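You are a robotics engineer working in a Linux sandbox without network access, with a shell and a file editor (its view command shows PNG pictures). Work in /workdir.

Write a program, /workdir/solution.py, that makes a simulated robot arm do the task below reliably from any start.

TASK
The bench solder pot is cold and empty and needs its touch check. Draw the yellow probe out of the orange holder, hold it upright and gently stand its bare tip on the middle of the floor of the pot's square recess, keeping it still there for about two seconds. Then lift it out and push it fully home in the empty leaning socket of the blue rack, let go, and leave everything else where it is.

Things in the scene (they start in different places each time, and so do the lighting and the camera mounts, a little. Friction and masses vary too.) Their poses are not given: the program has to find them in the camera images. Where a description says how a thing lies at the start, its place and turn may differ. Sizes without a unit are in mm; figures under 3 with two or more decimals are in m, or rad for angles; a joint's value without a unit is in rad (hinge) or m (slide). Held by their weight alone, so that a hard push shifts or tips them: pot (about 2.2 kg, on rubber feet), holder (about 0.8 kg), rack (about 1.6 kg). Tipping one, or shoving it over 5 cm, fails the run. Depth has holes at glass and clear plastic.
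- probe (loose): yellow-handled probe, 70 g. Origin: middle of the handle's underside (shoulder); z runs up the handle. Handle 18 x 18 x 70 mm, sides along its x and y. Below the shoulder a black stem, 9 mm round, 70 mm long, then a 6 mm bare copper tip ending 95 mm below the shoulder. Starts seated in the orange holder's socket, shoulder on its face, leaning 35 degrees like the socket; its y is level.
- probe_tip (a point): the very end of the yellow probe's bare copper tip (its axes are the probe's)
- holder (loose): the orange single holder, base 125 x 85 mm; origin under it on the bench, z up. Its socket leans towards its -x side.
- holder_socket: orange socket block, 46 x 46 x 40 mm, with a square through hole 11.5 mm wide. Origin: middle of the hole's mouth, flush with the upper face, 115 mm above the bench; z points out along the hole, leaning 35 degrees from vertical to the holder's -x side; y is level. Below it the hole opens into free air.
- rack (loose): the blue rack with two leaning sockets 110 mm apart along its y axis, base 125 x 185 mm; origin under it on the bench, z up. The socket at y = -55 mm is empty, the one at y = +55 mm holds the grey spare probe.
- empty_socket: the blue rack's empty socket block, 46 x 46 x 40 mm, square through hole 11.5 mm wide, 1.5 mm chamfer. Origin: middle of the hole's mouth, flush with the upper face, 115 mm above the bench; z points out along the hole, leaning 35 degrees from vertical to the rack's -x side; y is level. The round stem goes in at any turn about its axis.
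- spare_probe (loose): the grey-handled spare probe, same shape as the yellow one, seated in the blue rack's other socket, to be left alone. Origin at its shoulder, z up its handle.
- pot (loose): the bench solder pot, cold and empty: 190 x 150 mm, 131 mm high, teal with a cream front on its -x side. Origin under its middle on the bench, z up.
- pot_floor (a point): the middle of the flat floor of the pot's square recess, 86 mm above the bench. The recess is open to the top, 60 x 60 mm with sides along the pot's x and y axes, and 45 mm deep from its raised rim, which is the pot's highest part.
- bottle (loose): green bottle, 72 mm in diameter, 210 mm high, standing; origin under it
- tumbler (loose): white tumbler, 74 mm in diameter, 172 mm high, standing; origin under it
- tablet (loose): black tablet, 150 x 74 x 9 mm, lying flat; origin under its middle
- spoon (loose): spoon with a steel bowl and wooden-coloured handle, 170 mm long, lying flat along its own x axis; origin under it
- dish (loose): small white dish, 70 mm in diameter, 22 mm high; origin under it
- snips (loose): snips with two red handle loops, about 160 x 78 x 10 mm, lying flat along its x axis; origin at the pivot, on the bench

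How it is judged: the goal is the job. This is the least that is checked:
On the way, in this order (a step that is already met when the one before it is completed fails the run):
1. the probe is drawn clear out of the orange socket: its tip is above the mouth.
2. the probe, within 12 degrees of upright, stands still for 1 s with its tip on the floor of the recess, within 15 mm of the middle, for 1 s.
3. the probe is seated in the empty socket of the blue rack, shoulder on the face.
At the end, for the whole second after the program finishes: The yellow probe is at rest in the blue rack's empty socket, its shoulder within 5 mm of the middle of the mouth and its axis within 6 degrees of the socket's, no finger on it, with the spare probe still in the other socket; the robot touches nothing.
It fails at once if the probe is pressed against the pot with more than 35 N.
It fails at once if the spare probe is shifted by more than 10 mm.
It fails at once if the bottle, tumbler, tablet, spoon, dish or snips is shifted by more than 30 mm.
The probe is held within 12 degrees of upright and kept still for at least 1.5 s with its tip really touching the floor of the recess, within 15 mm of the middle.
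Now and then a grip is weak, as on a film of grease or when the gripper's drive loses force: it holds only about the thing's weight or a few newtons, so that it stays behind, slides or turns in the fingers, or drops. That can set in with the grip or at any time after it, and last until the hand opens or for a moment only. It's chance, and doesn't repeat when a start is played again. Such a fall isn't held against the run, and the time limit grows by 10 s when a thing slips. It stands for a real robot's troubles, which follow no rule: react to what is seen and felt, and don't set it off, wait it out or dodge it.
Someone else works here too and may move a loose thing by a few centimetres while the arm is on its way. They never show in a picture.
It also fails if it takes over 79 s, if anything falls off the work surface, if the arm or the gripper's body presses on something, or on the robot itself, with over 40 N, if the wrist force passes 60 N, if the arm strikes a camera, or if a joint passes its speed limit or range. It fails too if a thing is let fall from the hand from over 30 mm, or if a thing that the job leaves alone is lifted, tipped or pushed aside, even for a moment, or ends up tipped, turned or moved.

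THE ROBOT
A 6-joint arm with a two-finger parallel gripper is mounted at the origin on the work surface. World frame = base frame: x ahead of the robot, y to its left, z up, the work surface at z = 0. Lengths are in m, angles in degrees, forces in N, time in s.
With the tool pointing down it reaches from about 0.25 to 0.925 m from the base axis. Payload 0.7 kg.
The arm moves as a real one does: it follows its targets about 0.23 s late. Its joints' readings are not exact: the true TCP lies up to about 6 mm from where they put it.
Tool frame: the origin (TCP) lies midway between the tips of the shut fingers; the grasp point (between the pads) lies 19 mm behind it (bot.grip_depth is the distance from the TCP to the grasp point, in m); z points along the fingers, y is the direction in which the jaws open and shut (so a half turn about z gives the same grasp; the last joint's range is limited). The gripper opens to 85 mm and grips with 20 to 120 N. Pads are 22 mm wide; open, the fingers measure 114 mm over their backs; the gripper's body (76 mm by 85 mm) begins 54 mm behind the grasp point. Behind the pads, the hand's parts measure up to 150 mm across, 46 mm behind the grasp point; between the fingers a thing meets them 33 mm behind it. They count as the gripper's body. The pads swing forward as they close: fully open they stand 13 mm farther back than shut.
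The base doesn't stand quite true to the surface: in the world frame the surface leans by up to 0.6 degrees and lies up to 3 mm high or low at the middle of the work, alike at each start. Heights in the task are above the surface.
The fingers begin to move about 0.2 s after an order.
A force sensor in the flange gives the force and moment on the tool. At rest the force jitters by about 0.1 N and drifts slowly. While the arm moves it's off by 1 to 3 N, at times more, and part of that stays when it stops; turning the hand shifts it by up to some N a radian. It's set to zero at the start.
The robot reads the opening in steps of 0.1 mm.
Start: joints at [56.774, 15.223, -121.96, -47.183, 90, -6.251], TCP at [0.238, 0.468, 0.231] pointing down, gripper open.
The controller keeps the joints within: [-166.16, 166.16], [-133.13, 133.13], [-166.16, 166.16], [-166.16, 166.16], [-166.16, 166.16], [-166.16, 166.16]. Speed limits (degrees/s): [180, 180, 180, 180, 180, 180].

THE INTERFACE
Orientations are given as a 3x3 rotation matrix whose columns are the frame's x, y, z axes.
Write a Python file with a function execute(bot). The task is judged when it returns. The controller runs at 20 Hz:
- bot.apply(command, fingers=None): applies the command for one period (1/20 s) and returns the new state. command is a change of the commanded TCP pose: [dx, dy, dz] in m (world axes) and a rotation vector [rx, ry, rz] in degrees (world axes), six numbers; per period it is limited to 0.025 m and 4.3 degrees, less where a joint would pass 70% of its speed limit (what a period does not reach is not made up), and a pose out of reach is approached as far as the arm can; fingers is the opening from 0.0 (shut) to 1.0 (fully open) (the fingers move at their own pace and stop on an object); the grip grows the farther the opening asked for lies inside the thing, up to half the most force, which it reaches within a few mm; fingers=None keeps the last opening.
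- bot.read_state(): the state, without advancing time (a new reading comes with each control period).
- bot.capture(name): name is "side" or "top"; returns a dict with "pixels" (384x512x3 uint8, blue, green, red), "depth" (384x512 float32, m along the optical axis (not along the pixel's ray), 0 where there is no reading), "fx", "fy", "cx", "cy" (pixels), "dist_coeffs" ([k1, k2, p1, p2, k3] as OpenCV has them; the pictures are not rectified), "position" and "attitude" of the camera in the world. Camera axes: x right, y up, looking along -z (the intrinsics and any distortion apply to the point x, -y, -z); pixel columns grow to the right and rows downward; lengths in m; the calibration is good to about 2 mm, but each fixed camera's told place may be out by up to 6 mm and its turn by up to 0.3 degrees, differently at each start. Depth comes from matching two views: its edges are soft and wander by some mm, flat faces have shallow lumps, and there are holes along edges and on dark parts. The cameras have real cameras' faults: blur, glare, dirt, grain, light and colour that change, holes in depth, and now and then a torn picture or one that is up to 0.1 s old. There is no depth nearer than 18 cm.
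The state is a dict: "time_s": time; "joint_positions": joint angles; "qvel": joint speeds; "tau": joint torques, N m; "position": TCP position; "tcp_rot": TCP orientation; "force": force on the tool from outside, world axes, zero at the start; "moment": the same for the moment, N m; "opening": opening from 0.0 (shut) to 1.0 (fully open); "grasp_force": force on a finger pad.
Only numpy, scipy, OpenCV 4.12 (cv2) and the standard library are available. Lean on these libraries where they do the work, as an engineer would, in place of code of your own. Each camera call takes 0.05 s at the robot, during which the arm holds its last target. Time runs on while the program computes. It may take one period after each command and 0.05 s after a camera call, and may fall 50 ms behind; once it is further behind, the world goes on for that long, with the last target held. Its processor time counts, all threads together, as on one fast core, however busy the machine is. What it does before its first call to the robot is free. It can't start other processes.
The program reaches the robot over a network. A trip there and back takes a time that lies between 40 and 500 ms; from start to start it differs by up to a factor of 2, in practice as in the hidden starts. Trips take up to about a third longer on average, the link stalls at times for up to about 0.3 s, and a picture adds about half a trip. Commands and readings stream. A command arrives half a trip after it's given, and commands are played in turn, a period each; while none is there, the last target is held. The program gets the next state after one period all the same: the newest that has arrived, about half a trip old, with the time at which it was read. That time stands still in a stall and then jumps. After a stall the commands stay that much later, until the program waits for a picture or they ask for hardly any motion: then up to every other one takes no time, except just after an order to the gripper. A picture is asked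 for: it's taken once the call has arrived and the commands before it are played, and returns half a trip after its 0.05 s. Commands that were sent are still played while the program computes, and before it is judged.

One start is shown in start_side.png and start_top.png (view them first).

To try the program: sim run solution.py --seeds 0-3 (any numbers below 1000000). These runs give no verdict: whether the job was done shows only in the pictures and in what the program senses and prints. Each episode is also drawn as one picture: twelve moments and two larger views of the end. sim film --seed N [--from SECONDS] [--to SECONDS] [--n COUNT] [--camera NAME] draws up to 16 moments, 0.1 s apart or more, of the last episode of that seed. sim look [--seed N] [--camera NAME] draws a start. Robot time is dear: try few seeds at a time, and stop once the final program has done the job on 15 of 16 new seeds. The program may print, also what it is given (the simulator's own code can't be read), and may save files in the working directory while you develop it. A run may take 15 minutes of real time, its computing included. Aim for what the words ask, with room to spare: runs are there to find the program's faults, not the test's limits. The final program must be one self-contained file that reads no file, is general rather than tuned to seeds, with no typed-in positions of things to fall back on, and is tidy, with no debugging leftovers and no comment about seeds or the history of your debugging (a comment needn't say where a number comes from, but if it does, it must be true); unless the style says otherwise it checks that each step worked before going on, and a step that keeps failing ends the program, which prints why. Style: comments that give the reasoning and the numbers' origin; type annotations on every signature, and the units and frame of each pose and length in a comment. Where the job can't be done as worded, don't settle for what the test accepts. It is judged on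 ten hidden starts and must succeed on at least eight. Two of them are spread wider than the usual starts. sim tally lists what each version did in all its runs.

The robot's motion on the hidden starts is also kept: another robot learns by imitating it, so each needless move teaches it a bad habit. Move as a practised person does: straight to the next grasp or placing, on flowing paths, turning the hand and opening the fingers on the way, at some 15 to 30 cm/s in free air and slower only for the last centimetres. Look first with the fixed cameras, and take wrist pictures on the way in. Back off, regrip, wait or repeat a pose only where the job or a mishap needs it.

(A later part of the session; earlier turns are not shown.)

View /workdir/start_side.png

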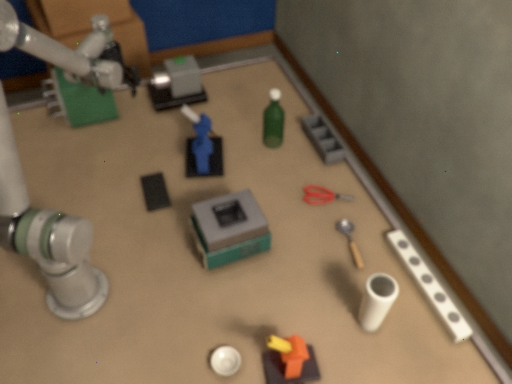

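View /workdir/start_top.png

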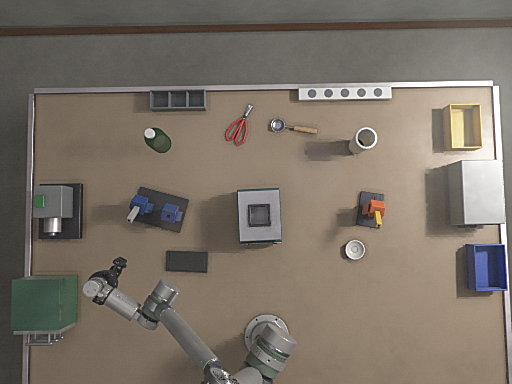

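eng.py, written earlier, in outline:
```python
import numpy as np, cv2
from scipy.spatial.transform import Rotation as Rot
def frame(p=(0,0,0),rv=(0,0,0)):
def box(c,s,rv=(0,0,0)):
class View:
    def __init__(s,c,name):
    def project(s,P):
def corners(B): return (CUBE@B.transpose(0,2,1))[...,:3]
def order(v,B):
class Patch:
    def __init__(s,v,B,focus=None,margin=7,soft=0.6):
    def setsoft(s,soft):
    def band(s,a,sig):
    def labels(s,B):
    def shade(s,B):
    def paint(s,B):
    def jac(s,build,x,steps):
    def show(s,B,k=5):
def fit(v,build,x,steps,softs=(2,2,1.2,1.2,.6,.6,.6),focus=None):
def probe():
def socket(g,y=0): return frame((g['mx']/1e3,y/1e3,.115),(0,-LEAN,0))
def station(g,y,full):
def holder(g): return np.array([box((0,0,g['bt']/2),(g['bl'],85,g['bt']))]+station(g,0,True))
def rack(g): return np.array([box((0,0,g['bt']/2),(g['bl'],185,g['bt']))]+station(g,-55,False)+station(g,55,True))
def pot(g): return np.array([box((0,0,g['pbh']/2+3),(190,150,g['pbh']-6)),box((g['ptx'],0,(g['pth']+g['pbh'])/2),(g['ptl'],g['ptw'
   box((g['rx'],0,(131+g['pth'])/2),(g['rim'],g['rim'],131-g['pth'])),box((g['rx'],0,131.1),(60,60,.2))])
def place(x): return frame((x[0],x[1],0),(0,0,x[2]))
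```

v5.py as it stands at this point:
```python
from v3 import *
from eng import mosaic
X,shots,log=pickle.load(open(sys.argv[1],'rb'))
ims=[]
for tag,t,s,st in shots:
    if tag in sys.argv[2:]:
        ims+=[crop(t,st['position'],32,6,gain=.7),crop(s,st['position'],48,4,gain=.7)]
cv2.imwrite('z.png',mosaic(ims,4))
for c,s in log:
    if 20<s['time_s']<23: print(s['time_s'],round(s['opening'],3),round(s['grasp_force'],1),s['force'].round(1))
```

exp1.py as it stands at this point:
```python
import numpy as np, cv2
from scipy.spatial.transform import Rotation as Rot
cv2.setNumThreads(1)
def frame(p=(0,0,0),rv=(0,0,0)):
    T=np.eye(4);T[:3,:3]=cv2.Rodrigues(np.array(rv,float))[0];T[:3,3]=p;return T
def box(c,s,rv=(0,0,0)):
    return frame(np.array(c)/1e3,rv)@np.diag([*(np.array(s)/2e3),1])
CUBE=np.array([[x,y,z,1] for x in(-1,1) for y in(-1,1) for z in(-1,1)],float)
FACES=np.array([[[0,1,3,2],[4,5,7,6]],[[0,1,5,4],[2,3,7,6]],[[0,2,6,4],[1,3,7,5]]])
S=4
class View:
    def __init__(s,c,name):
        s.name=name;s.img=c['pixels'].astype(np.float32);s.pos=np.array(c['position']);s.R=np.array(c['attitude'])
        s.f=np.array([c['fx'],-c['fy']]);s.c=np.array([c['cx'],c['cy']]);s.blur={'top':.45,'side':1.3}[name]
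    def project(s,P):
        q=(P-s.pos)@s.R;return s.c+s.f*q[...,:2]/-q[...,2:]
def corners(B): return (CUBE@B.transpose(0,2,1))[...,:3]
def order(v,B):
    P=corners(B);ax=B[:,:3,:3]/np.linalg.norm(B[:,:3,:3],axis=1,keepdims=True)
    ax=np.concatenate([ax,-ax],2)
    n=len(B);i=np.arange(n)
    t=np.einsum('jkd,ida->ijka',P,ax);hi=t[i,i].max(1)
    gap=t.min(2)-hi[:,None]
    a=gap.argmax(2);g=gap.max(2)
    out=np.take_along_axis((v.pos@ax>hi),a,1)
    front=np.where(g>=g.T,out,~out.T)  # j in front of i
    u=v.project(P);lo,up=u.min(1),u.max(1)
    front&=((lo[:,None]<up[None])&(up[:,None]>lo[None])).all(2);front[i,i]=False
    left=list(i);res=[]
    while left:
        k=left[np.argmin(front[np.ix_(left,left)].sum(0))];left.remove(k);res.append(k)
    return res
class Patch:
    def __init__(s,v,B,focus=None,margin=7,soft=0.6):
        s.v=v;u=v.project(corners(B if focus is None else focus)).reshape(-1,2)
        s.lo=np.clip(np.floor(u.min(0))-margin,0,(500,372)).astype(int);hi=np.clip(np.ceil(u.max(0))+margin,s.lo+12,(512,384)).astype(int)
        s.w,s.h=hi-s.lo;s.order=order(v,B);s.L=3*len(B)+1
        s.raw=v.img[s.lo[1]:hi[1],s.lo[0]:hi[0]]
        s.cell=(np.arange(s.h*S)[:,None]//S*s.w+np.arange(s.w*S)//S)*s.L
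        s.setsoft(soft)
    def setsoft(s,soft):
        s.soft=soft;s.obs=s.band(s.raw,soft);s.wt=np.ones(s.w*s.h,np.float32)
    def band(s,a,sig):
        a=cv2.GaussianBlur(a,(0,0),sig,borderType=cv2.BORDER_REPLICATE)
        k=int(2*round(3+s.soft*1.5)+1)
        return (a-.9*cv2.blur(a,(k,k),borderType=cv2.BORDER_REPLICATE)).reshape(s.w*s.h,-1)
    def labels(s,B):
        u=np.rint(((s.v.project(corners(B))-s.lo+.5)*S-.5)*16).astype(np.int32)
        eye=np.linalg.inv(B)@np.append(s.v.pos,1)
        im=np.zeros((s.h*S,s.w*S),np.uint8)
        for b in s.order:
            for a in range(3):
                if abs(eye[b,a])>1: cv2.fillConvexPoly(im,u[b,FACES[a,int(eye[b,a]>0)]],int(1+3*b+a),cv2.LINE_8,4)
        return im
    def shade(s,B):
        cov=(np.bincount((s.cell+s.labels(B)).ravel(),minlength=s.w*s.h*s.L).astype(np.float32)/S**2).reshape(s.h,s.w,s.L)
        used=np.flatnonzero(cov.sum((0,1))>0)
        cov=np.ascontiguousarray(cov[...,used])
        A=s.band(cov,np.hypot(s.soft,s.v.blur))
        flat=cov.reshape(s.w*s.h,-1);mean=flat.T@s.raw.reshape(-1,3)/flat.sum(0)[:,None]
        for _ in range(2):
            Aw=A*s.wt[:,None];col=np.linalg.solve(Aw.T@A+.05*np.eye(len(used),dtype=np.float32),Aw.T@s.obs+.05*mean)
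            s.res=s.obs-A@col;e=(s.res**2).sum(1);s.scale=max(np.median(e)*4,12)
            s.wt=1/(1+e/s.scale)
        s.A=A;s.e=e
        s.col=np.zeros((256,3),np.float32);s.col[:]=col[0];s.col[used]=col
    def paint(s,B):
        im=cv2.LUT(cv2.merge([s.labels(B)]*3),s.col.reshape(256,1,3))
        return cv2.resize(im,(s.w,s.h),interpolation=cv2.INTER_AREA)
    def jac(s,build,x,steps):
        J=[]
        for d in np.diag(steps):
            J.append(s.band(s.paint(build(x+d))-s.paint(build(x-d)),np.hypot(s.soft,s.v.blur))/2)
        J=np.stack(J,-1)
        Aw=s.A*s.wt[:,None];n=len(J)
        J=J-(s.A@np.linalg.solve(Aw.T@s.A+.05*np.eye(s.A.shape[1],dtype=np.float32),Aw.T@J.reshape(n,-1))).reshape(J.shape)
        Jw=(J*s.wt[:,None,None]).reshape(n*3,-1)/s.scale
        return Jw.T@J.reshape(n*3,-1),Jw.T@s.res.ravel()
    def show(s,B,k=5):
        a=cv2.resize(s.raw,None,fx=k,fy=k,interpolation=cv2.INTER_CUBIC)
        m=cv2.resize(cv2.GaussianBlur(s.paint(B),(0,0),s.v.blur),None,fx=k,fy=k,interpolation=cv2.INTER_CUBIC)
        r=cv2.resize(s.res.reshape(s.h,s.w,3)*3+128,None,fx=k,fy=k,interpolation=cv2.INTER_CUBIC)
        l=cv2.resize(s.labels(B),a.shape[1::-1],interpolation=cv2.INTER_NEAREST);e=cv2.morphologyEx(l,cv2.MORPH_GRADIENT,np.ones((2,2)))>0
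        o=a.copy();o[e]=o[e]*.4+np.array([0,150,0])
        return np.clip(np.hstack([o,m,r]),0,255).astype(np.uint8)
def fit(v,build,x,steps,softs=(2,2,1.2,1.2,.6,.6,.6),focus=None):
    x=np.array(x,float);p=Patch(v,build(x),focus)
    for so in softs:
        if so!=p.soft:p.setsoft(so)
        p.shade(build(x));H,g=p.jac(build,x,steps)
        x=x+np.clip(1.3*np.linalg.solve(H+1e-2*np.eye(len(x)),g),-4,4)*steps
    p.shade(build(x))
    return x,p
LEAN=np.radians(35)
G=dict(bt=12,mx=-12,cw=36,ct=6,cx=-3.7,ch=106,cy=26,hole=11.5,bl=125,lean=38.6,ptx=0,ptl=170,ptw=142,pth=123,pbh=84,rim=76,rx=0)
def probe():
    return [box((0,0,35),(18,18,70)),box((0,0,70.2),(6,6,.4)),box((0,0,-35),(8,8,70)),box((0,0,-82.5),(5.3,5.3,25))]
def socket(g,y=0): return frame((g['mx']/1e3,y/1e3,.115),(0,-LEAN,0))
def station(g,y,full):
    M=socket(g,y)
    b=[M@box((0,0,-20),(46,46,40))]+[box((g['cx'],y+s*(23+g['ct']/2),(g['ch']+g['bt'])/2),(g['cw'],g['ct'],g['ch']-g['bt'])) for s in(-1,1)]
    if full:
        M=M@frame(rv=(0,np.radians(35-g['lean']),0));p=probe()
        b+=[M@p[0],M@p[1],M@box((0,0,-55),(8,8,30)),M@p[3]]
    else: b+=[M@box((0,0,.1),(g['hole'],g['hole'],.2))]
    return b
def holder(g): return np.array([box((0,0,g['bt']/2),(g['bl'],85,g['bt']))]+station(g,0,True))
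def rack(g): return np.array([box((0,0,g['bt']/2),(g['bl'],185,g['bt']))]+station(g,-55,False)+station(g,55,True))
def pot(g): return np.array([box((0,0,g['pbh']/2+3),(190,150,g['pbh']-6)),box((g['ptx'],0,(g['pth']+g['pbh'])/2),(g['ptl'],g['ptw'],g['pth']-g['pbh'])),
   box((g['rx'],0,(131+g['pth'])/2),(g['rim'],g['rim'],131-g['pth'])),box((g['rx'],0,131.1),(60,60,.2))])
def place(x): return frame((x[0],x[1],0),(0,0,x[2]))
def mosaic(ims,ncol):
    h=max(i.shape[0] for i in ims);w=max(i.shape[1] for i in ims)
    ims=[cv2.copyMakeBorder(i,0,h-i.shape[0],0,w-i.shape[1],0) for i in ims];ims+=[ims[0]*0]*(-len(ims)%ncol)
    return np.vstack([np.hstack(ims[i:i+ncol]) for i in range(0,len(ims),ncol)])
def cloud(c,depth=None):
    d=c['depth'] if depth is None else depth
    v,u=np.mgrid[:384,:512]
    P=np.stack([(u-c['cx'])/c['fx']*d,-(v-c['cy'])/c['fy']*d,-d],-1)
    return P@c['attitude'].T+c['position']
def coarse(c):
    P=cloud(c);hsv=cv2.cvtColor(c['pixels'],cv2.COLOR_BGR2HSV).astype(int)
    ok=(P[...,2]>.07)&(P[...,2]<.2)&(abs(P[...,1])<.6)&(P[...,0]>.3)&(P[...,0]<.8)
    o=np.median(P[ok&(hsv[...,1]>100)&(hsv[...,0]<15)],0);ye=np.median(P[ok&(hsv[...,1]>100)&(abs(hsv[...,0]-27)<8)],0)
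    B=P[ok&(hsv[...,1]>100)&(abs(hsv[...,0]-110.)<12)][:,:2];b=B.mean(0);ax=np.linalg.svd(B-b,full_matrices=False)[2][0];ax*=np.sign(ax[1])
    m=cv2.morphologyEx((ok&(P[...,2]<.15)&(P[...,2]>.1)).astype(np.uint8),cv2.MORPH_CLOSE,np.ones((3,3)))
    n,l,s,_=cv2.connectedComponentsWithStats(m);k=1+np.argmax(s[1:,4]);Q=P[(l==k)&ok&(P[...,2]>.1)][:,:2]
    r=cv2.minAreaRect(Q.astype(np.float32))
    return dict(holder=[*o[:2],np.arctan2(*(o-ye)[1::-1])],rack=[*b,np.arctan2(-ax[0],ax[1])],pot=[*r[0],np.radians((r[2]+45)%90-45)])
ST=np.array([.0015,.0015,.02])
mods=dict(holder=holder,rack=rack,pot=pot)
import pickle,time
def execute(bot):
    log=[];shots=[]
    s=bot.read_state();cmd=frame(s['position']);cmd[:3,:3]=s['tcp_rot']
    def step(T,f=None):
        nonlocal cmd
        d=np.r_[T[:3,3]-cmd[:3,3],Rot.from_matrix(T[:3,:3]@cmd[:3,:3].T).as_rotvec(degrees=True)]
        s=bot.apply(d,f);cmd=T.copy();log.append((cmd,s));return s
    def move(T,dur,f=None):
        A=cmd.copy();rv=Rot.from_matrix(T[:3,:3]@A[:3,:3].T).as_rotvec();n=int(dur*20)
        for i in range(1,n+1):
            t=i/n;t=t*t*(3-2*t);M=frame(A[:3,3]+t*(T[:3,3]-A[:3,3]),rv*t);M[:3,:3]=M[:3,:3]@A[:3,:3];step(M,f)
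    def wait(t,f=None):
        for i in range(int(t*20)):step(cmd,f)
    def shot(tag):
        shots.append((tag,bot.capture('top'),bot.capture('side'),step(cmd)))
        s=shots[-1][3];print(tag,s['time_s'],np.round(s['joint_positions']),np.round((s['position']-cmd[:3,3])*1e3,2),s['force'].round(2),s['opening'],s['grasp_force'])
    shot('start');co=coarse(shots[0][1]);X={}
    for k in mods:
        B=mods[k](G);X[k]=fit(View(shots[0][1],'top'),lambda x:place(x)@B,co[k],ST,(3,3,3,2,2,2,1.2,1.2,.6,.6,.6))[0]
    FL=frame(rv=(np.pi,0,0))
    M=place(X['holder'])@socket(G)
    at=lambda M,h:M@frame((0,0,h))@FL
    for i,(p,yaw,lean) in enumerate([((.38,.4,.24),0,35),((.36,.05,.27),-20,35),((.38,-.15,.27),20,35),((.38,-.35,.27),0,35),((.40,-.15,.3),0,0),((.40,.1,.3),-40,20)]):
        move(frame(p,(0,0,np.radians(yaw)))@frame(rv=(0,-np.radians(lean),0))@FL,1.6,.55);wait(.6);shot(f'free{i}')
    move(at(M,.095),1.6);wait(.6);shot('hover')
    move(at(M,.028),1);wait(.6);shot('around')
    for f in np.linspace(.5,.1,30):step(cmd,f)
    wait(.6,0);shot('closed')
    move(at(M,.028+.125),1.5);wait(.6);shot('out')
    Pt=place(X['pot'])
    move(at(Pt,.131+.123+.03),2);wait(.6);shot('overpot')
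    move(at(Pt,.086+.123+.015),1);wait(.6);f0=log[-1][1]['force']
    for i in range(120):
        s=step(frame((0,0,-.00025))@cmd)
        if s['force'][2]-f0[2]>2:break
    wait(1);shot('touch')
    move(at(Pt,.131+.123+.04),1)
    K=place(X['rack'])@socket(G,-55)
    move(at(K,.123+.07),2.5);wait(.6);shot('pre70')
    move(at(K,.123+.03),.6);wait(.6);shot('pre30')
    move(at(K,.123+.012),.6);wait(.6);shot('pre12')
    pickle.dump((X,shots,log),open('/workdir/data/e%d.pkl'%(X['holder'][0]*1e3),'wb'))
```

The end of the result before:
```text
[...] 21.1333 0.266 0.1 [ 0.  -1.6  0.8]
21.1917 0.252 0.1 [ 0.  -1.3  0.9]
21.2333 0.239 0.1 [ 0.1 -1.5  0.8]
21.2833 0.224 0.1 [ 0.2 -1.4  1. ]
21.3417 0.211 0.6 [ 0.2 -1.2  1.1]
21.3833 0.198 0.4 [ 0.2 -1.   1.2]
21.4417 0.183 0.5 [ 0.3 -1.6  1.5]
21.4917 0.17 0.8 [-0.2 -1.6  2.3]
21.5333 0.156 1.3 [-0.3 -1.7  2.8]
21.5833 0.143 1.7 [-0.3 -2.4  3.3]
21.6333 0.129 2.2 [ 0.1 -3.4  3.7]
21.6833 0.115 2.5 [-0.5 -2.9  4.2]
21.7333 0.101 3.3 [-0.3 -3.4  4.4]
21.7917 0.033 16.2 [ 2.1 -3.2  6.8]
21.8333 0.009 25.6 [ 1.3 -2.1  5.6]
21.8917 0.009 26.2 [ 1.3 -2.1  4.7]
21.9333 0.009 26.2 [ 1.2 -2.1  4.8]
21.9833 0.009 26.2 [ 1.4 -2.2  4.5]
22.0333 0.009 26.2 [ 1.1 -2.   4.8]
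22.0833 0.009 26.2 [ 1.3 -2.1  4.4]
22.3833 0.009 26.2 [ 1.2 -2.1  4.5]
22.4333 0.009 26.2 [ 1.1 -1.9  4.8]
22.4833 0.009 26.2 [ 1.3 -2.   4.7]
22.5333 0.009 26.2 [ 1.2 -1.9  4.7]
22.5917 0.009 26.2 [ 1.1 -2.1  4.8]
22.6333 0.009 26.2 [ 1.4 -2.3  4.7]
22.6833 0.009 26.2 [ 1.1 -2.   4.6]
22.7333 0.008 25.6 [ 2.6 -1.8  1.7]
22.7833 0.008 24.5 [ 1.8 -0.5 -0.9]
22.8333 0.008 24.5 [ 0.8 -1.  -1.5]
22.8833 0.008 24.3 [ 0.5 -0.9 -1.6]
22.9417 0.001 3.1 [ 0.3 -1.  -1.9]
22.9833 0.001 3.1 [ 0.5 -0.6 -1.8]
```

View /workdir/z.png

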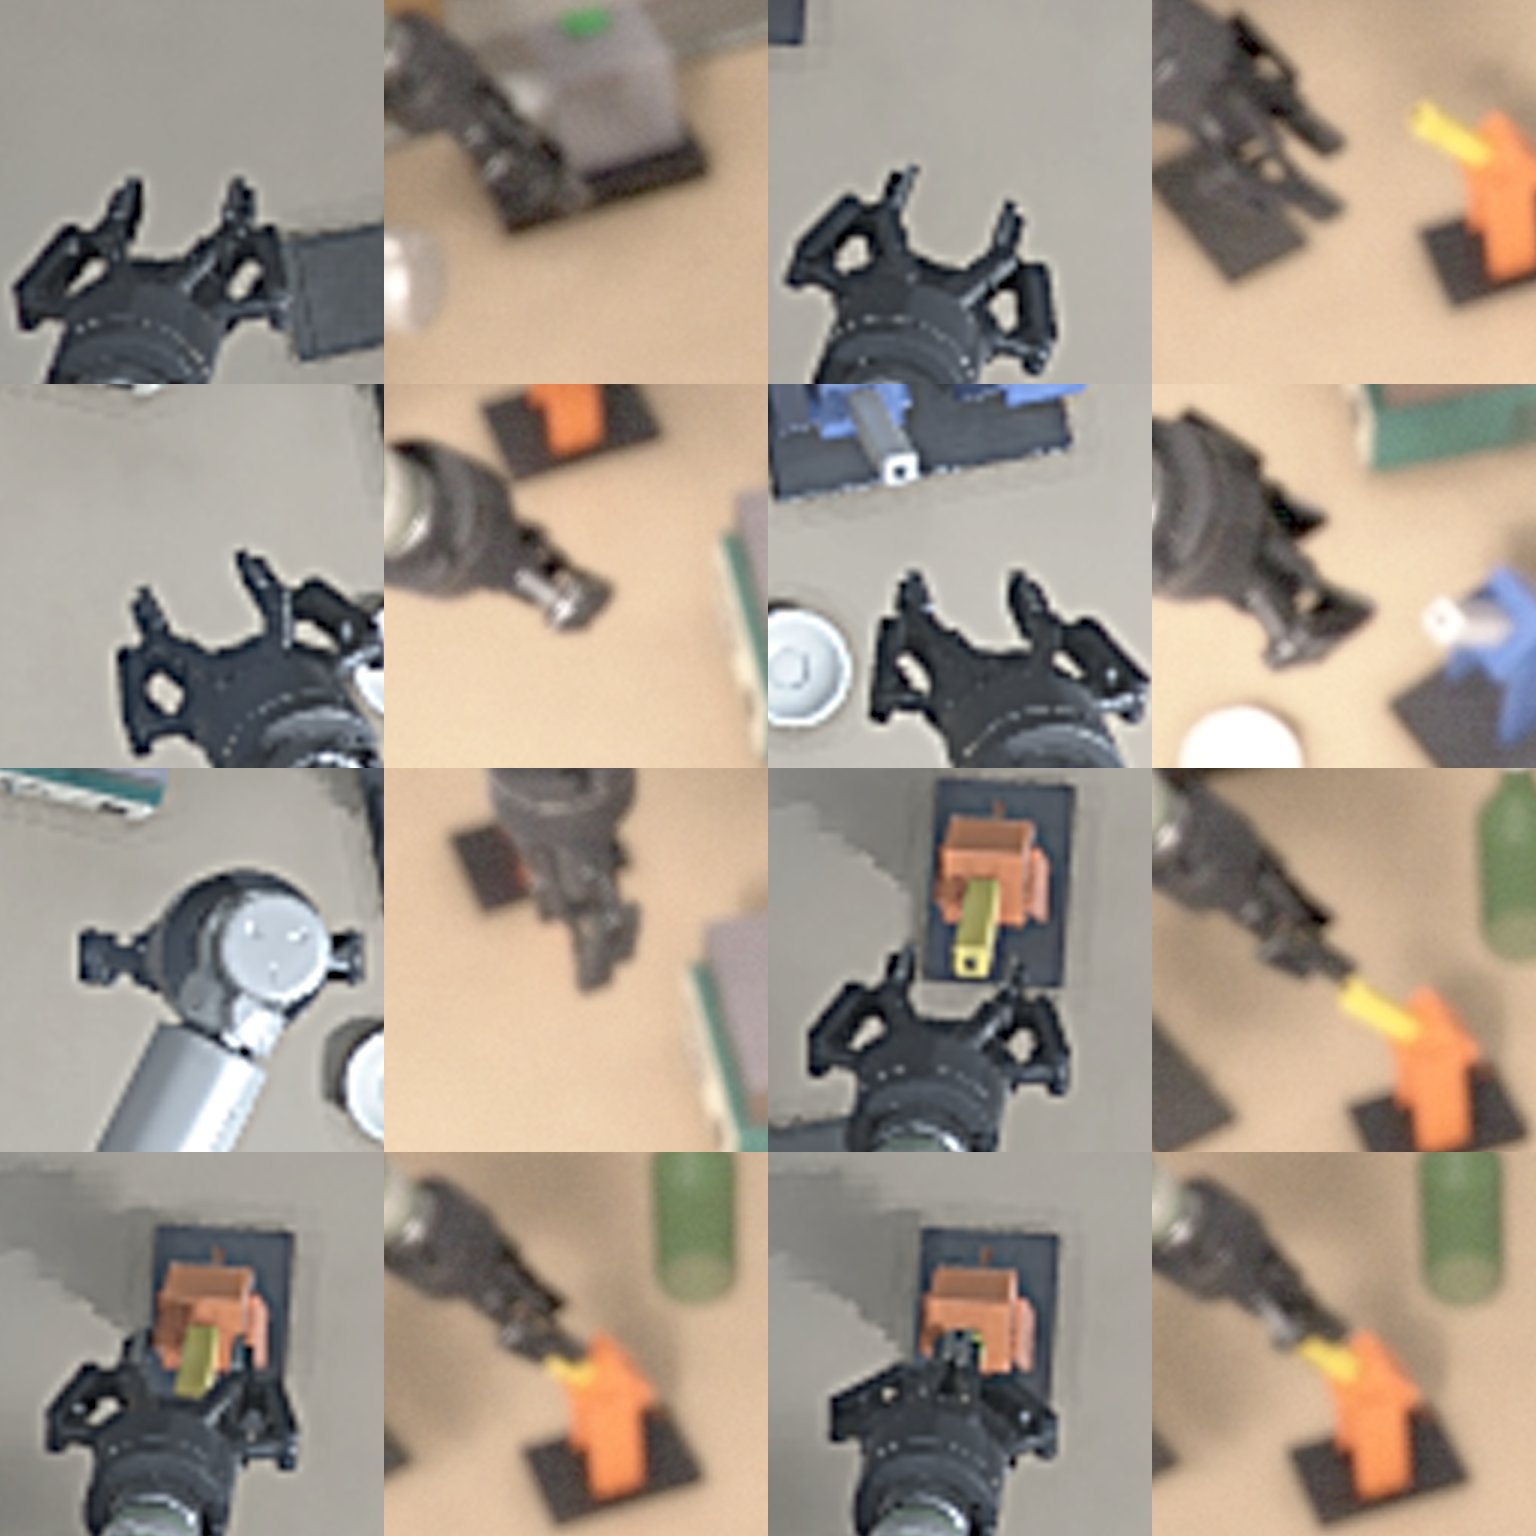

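```bash
cd /workdir; cat > kin.py <<'E'
import pickle,numpy as np
from eng import *
from scipy.optimize import least_squares
import itertools
X,shots,log=pickle.load(open('data/e514.pkl','rb'))
L=log[::12];Q=np.radians([s['joint_positions'] for c,s in L]);P=np.array([s['position'] for c,s in L]);R=np.array([s['tcp_rot'] for c,s in L])
def fk(q,p,sg):
    T=frame((0,0,p[0]),(0,0,q[0]))@frame(rv=(0,sg[0]*q[1],0))@frame((0,0,p[1]),(0,sg[1]*q[2],0))@frame((0,0,p[2]),(0,sg[2]*q[3],0))@frame((0,p[3],p[4]),(0,0,sg[3]*q[4]))@frame((0,p[5],0),(0,sg[4]*q[5],0))
    return T
best=[]
for sg in itertools.product((1,-1),repeat=5):
    M=np.array([fk(q,np.zeros(6),sg)[:3,:3].T@r for q,r in zip(Q,R)]);best.append((M.std(0).sum(),sg,M.mean(0)))
e,sg,M=min(best,key=lambda a:a[0]);print(e,sg,M.round(3))
r=least_squares(lambda p:np.array([fk(q,p,sg)[:3,3] for q in Q]).ravel()-P.ravel(),np.ones(6)*.1);print(r.x.round(4),abs(r.fun).max())
for c,s in log[:50]:print(s['time_s'],(c[:3,3]*1e3).round(1),(s['position']*1e3).round(1),s['force'].round(1),s['moment'].round(2))
E
python3 kin.py
```

```text
1.4370919566480479e-15 (1, -1, 1, 1, -1) [[ 0. -1. -0.]
 [ 0.  0. -1.]
 [ 1.  0.  0.]]
[ 0.2548  0.4607  0.3438  0.0572  0.1672 -0.2158] 1.8003409874012277e-10
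0.425 [238.  467.6 230.8] [238.  467.6 230.8] [ 0.1 -0.   0.2] [-0.01 -0.01 -0.01]
0.575 [238.4 467.4 230.8] [238.  467.6 230.8] [-0.   0.1 -0.1] [0.   0.01 0.02]
0.625 [239.6 466.9 230.9] [238.  467.6 230.8] [ 0.2 -0.1  0.2] [-0.    0.01  0.01]
0.6833 [241.5 465.9 231. ] [238.  467.6 230.8] [ 0.1  0.1 -0.1] [ 0.01 -0.   -0.01]
0.725 [244.1 464.7 231.2] [238.  467.6 230.8] [ 0.1 -0.  -0. ] [-0.  0. -0.]
0.7833 [247.3 463.2 231.4] [238.2 467.9 231.1] [-0.1 -0.1 -0.6] [-0.04  0.02  0.  ]
0.8333 [251.1 461.4 231.6] [239.2 468.8 232.1] [ 0.   0.1 -0.1] [-0.01  0.04  0.01]
0.8833 [255.4 459.3 231.9] [240.6 469.3 232.9] [ 0.   0.4 -0.1] [ 0.01  0.02 -0.  ]
0.925 [260.2 457.1 232.2] [241.9 468.6 232.9] [-0.4 -0.2  0.5] [-0.03  0.01  0.02]
0.9833 [265.3 454.6 232.6] [244.4 466.9 232.5] [-0.8  0.6  0.4] [-0.01  0.05 -0.01]
1.0333 [270.9 451.9 232.9] [247.3 465.4 232.5] [-0.9  0.2  0.1] [-0.01  0.02 -0.  ]
1.0833 [276.8 449.1 233.3] [250.8 463.7 232.8] [-0.8  0.2  0.2] [-0.02  0.05  0.01]
1.125 [282.9 446.2 233.7] [254.1 462.2 233.3] [-0.6 -0.   0.9] [-0.03  0.07 -0.  ]
1.1833 [289.2 443.2 234.1] [259.4 459.9 234.3] [-0.6  0.7  0.3] [-0.04  0.07  0.  ]
1.225 [295.7 440.1 234.5] [263.5 458.1 235.3] [-1.3 -0.2  0.7] [-0.08  0.1   0.01]
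1.275 [302.3 437.  235. ] [268.8 455.7 236.3] [-0.4  0.   0.1] [-0.05  0.1   0.01]
1.325 [309.  433.8 235.4] [274.4 453.1 236.9] [-0.6  0.5  0.1] [-0.05  0.12  0.01]
1.3833 [315.6 430.6 235.8] [281.3 449.9 237.4] [-0.1 -0.8  0.2] [-0.08  0.17  0.01]
1.4333 [322.2 427.5 236.3] [287.4 447.  237.7] [-0.4 -0.4  0. ] [-0.08  0.16  0.01]
1.475 [328.7 424.4 236.7] [292.6 444.6 238. ] [ 0.2 -0.7  0.1] [-0.08  0.19  0.  ]
1.525 [335.1 421.4 237.1] [299.1 441.5 238.4] [-0.2 -0.9 -0.2] [-0.1   0.18  0.02]
1.5833 [341.2 418.5 237.5] [306.7 437.9 238.9] [-0.2 -0.3  0.4] [-0.1   0.25  0.01]
1.625 [347.1 415.7 237.9] [312.1 435.4 239.2] [ 0.  -0.2  0. ] [-0.1   0.22  0.01]
1.6833 [352.6 413.  238.2] [319.6 431.8 239.7] [-0.2 -0.1  0.1] [-0.09  0.24 -0.  ]
1.725 [357.8 410.6 238.6] [325.  429.2 240. ] [-0.4 -0.9  0.5] [-0.09  0.28  0.01]
1.7833 [362.6 408.3 238.9] [332.3 425.7 240.5] [-1.3 -1.2  0.3] [-0.08  0.31  0.02]
1.825 [366.9 406.2 239.2] [337.3 423.2 240.8] [-0.2 -1.  -0.3] [-0.09  0.31  0.01]
1.875 [370.7 404.4 239.4] [343.2 420.4 241.1] [-0.8 -0.4 -0.2] [-0.11  0.33  0.01]
1.925 [373.9 402.9 239.6] [348.8 417.7 241.5] [-0.6 -0.5  0.2] [-0.09  0.37  0.01]
1.975 [376.5 401.7 239.8] [354.  415.1 241.8] [-0.7 -1.5  0.5] [-0.1   0.36 -0.  ]
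1.9833 [378.4 400.8 239.9] [354.8 414.7 241.8] [-0.7 -1.2  0.5] [-0.09  0.36  0.02]
2.0833 [379.6 400.2 240. ] [363.9 410.2 242.3] [-0.2 -0.3  0.5] [-0.06  0.4   0.02]
2.125 [380. 400. 240.] [367.1 408.7 242.5] [-0.3 -0.7  0.5] [-0.09  0.37  0.01]
2.175 [380. 400. 240.] [370.2 407.1 242.6] [-0.3 -0.8  0.2] [-0.03  0.38  0.01]
2.225 [380. 400. 240.] [372.8 405.8 242.8] [-0.7 -0.7  0.5] [-0.04  0.43  0.03]
2.275 [380. 400. 240.] [374.9 404.7 242.9] [-0.8 -1.   0.2] [-0.06  0.39 -0.  ]
2.325 [380. 400. 240.] [376.6 403.8 242.9] [-0.8 -1.1  0.1] [-0.05  0.42  0.01]
2.375 [380. 400. 240.] [377.8 402.9 242.5] [-1.  -1.   0.5] [-0.06  0.43  0.01]
2.425 [380. 400. 240.] [378.5 402.1 242. ] [-1.1 -1.4  0.1] [-0.05  0.43  0.03]
2.4833 [380. 400. 240.] [379.1 401.5 241.6] [-0.6 -0.9  0.2] [-0.03  0.41  0.  ]
2.5333 [380. 400. 240.] [379.5 401.1 241.4] [-0.9 -0.9  0.7] [-0.03  0.42  0.03]
2.5833 [380. 400. 240.] [379.7 400.9 241.2] [-0.9 -0.8  0.6] [-0.03  0.43  0.02]
2.625 [380. 400. 240.] [379.9 400.7 241.1] [-0.7 -0.9  0.6] [-0.05  0.44  0.01]
2.675 [380. 400. 240.] [380.  400.6 241. ] [-0.7 -1.   0.3] [-0.05  0.41  0.01]
2.725 [380. 400. 240.] [380.1 400.5 240.9] [-0.8 -0.9  0.2] [-0.05  0.42  0.01]
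3.025 [380. 400. 240.] [380.2 400.3 240.6] [-0.8 -0.8  0.3] [-0.04  0.43  0.03]
3.075 [379.9 399.  240.1] [380.2 400.3 240.6] [-0.8 -0.7  0.2] [-0.04  0.43  0.01]
3.125 [379.8 396.1 240.3] [380.2 400.3 240.5] [-0.8 -0.8  0.3] [-0.06  0.44  0.02]
3.175 [379.5 391.3 240.7] [380.2 400.2 240.5] [-0.7 -0.9  0.4] [-0.04  0.42  0.01]
3.225 [379.1 385.  241.3] [380.2 400.  240.4] [-0.6 -0.8  0.7] [-0.04  0.4   0.  ]
```

```bash
cd /workdir; python3 - <<'E'
s=open('exp1.py').read()
a=s.index("    at=lambda");b=s.index("    pickle.dump((X")
s=s[:a]+'''    at=lambda M,h:M@frame((0,0,h+.019),(0,np.radians(15),0))@FL@frame((0,0,.019))
    pose=lambda p,yaw,lean,sp=0:frame(p,(0,0,np.radians(yaw)))@frame(rv=(0,-np.radians(lean),0))@FL@frame(rv=(0,0,np.radians(sp)))
    move(pose((.5,0,.45),0,10),2.2,.55)
    for i,a in enumerate([((.36,-.42,.6),-50,70,0),((.36,-.42,.6),-50,70,-90),((.33,-.25,.4),-25,0,0),((.33,-.25,.4),50,0,0)]):
        move(pose(*a),2.5 if i in(0,2) else 1.8,.55);wait(.7);shot(f'a{i}');wait(.7,.212);shot(f'b{i}')
    move(at(M,.095),3,.55);wait(.6);shot('hover')
    M=M@frame((-.001,0,0),(0,np.radians(-3.6),0))
    move(at(M,.028),1);wait(.6);shot('around')
    for f in np.linspace(.5,.1,20):step(cmd,f)
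    wait(.6,0);shot('closed')
    M=place(X['holder'])@socket(G)@frame((-.001,0,0))
    move(at(M,.028+.125),1.5);wait(.6);shot('out')
    Pt=place(X['pot'])
    move(at(Pt,.131+.123+.03),2);wait(.6);shot('overpot')
    move(at(Pt,.086+.123+.015),1);wait(.6);f0=log[-1][1]['force']
    for i in range(120):
        s=step(frame((0,0,-.00025))@cmd)
        if s['force'][2]-f0[2]>2:break
    wait(1);shot('touch')
    move(at(Pt,.131+.123+.04),1)
    K=place(X['rack'])@socket(G,-55)
    move(at(K,.123+.07),2.5);wait(.6);shot('pre70')
    move(at(K,.123+.03),.6);wait(.6);shot('pre30')
    move(at(K,.123+.012),.6);wait(.6);shot('pre12')
'''+s[b:].replace('/e%d','/f%d')
open('exp2.py','w').write(s)
E
sim run exp2.py --seeds 5; sed -i '/^for c,s in log/,$d' v5.py;  python3 v5.py data/f514.pkl a0 b0 a1 b1 a2 b2 a3 b3; cp z.png z1.png;  python3 v5.py data/f514.pkl hover closed out overpot touch pre70 pre30 pre12
```

View /workdir/z1.png

View /workdir/z.png

```text
seed 5: ran (47.58 s, 0.14 s of it while the program computed)
  peaks (forces smoothed over 0.04 s; joint_speed as a share of its limit): {'wrist_N': 11.32, 'joint_speed': 0.4}
  printed:
    start 0.425 [  57.   15. -122.  -47.   90.   -6.] [-0. -0. -0.] [ 0.09 -0.03  0.15] 0.9998360655737705 0.0
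    a0 6.25 [ -58.    1. -124. -105.   98.   -3.] [0.18 0.31 0.51] [ 0.06  2.18 -2.16] 0.5499765807962529 0.0
    b0 7.25 [ -58.    1. -124. -105.   98.   -3.] [0.17 0.26 0.51] [-0.09  2.14 -1.77] 0.21224824355971897 0.0
    a1 10.0333 [ -58.    1. -124. -105.   98.  -93.] [0.32 0.03 0.36] [-1.13  3.28 -5.73] 0.5499765807962529 0.0
    b1 11.0333 [ -58.    1. -124. -105.   98.  -93.] [0.32 0.02 0.31] [-1.37  3.38 -5.66] 0.21224824355971897 0.0
    a2 14.5417 [ -45.  -11. -116.  -15.   90.  -20.] [0.16 0.25 0.5 ] [ 4.08 -2.18  0.72] 0.5499765807962529 0.0
    b2 15.6417 [ -45.  -11. -116.  -15.   90.  -20.] [0.17 0.25 0.51] [ 3.88 -2.17  0.67] 0.21224824355971897 0.0
    a3 18.45 [ -45.  -11. -116.  -15.   90.  -95.] [0.11 0.15 0.35] [ 0.79 -0.07 -0.17] 0.5499765807962529 0.0
    b3 19.45 [ -45.  -11. -116.  -15.   90.  -95.] [0.12 0.15 0.35] [ 0.93  0.06 -0.08] 0.21224824355971897 0.0
    hover 23.3583 [  20.   24. -145.  -97.   82.   23.] [0.15 0.22 0.53] [ 1.13 -1.22  0.49] 0.5499765807962529 0.0
    around 25.25 [  18.   39. -143. -114.   81.   21.] [0.19 0.25 0.58] [ 0.77 -1.04  0.16] 0.5499765807962529 0.0
    closed 27.1417 [  18.   39. -143. -114.   81.   21.] [0.2  0.23 0.58] [-1.12 -0.61  1.52] 0.20156908665105386 58.301079869270325
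    out 29.5583 [  22.   12. -146.  -86.   81.   25.] [0.07 0.2  0.37] [ 1.1  -1.07 -0.58] 0.20156908665105386 58.70540499687195
    overpot 32.45 [-16.  25. -88.  -8.  90.  -1.] [0.15 0.34 0.59] [ 4.88 -1.71 -1.37] 0.20156908665105386 58.65388870239258
    touch 38.8 [-16.  30. -95. -20.  90.  -1.] [0.8  0.02 2.18] [ 1.85 -1.23  9.26] 0.20156908665105386 59.77285981178284
    pre70 43.2083 [ -61.   20. -113.  -50.  109.  -70.] [0.2  0.34 0.5 ] [ 0.64 -0.76 -0.59] 0.20156908665105386 58.70714485645294
    pre30 44.7083 [ -59.   24. -114.  -56.  109.  -67.] [0.15 0.21 0.6 ] [ 0.8  -1.48 -0.21] 0.20156908665105386 58.708791732788086
    pre12 46.2083 [ -58.   26. -114.  -58.  109.  -67.] [0.17 0.22 0.57] [ 0.49 -1.03 -0.5 ] 0.20156908665105386 58.70794594287872
seed 5 drawn, picture: /workdir/pics/film_13_5.png
1 run
```

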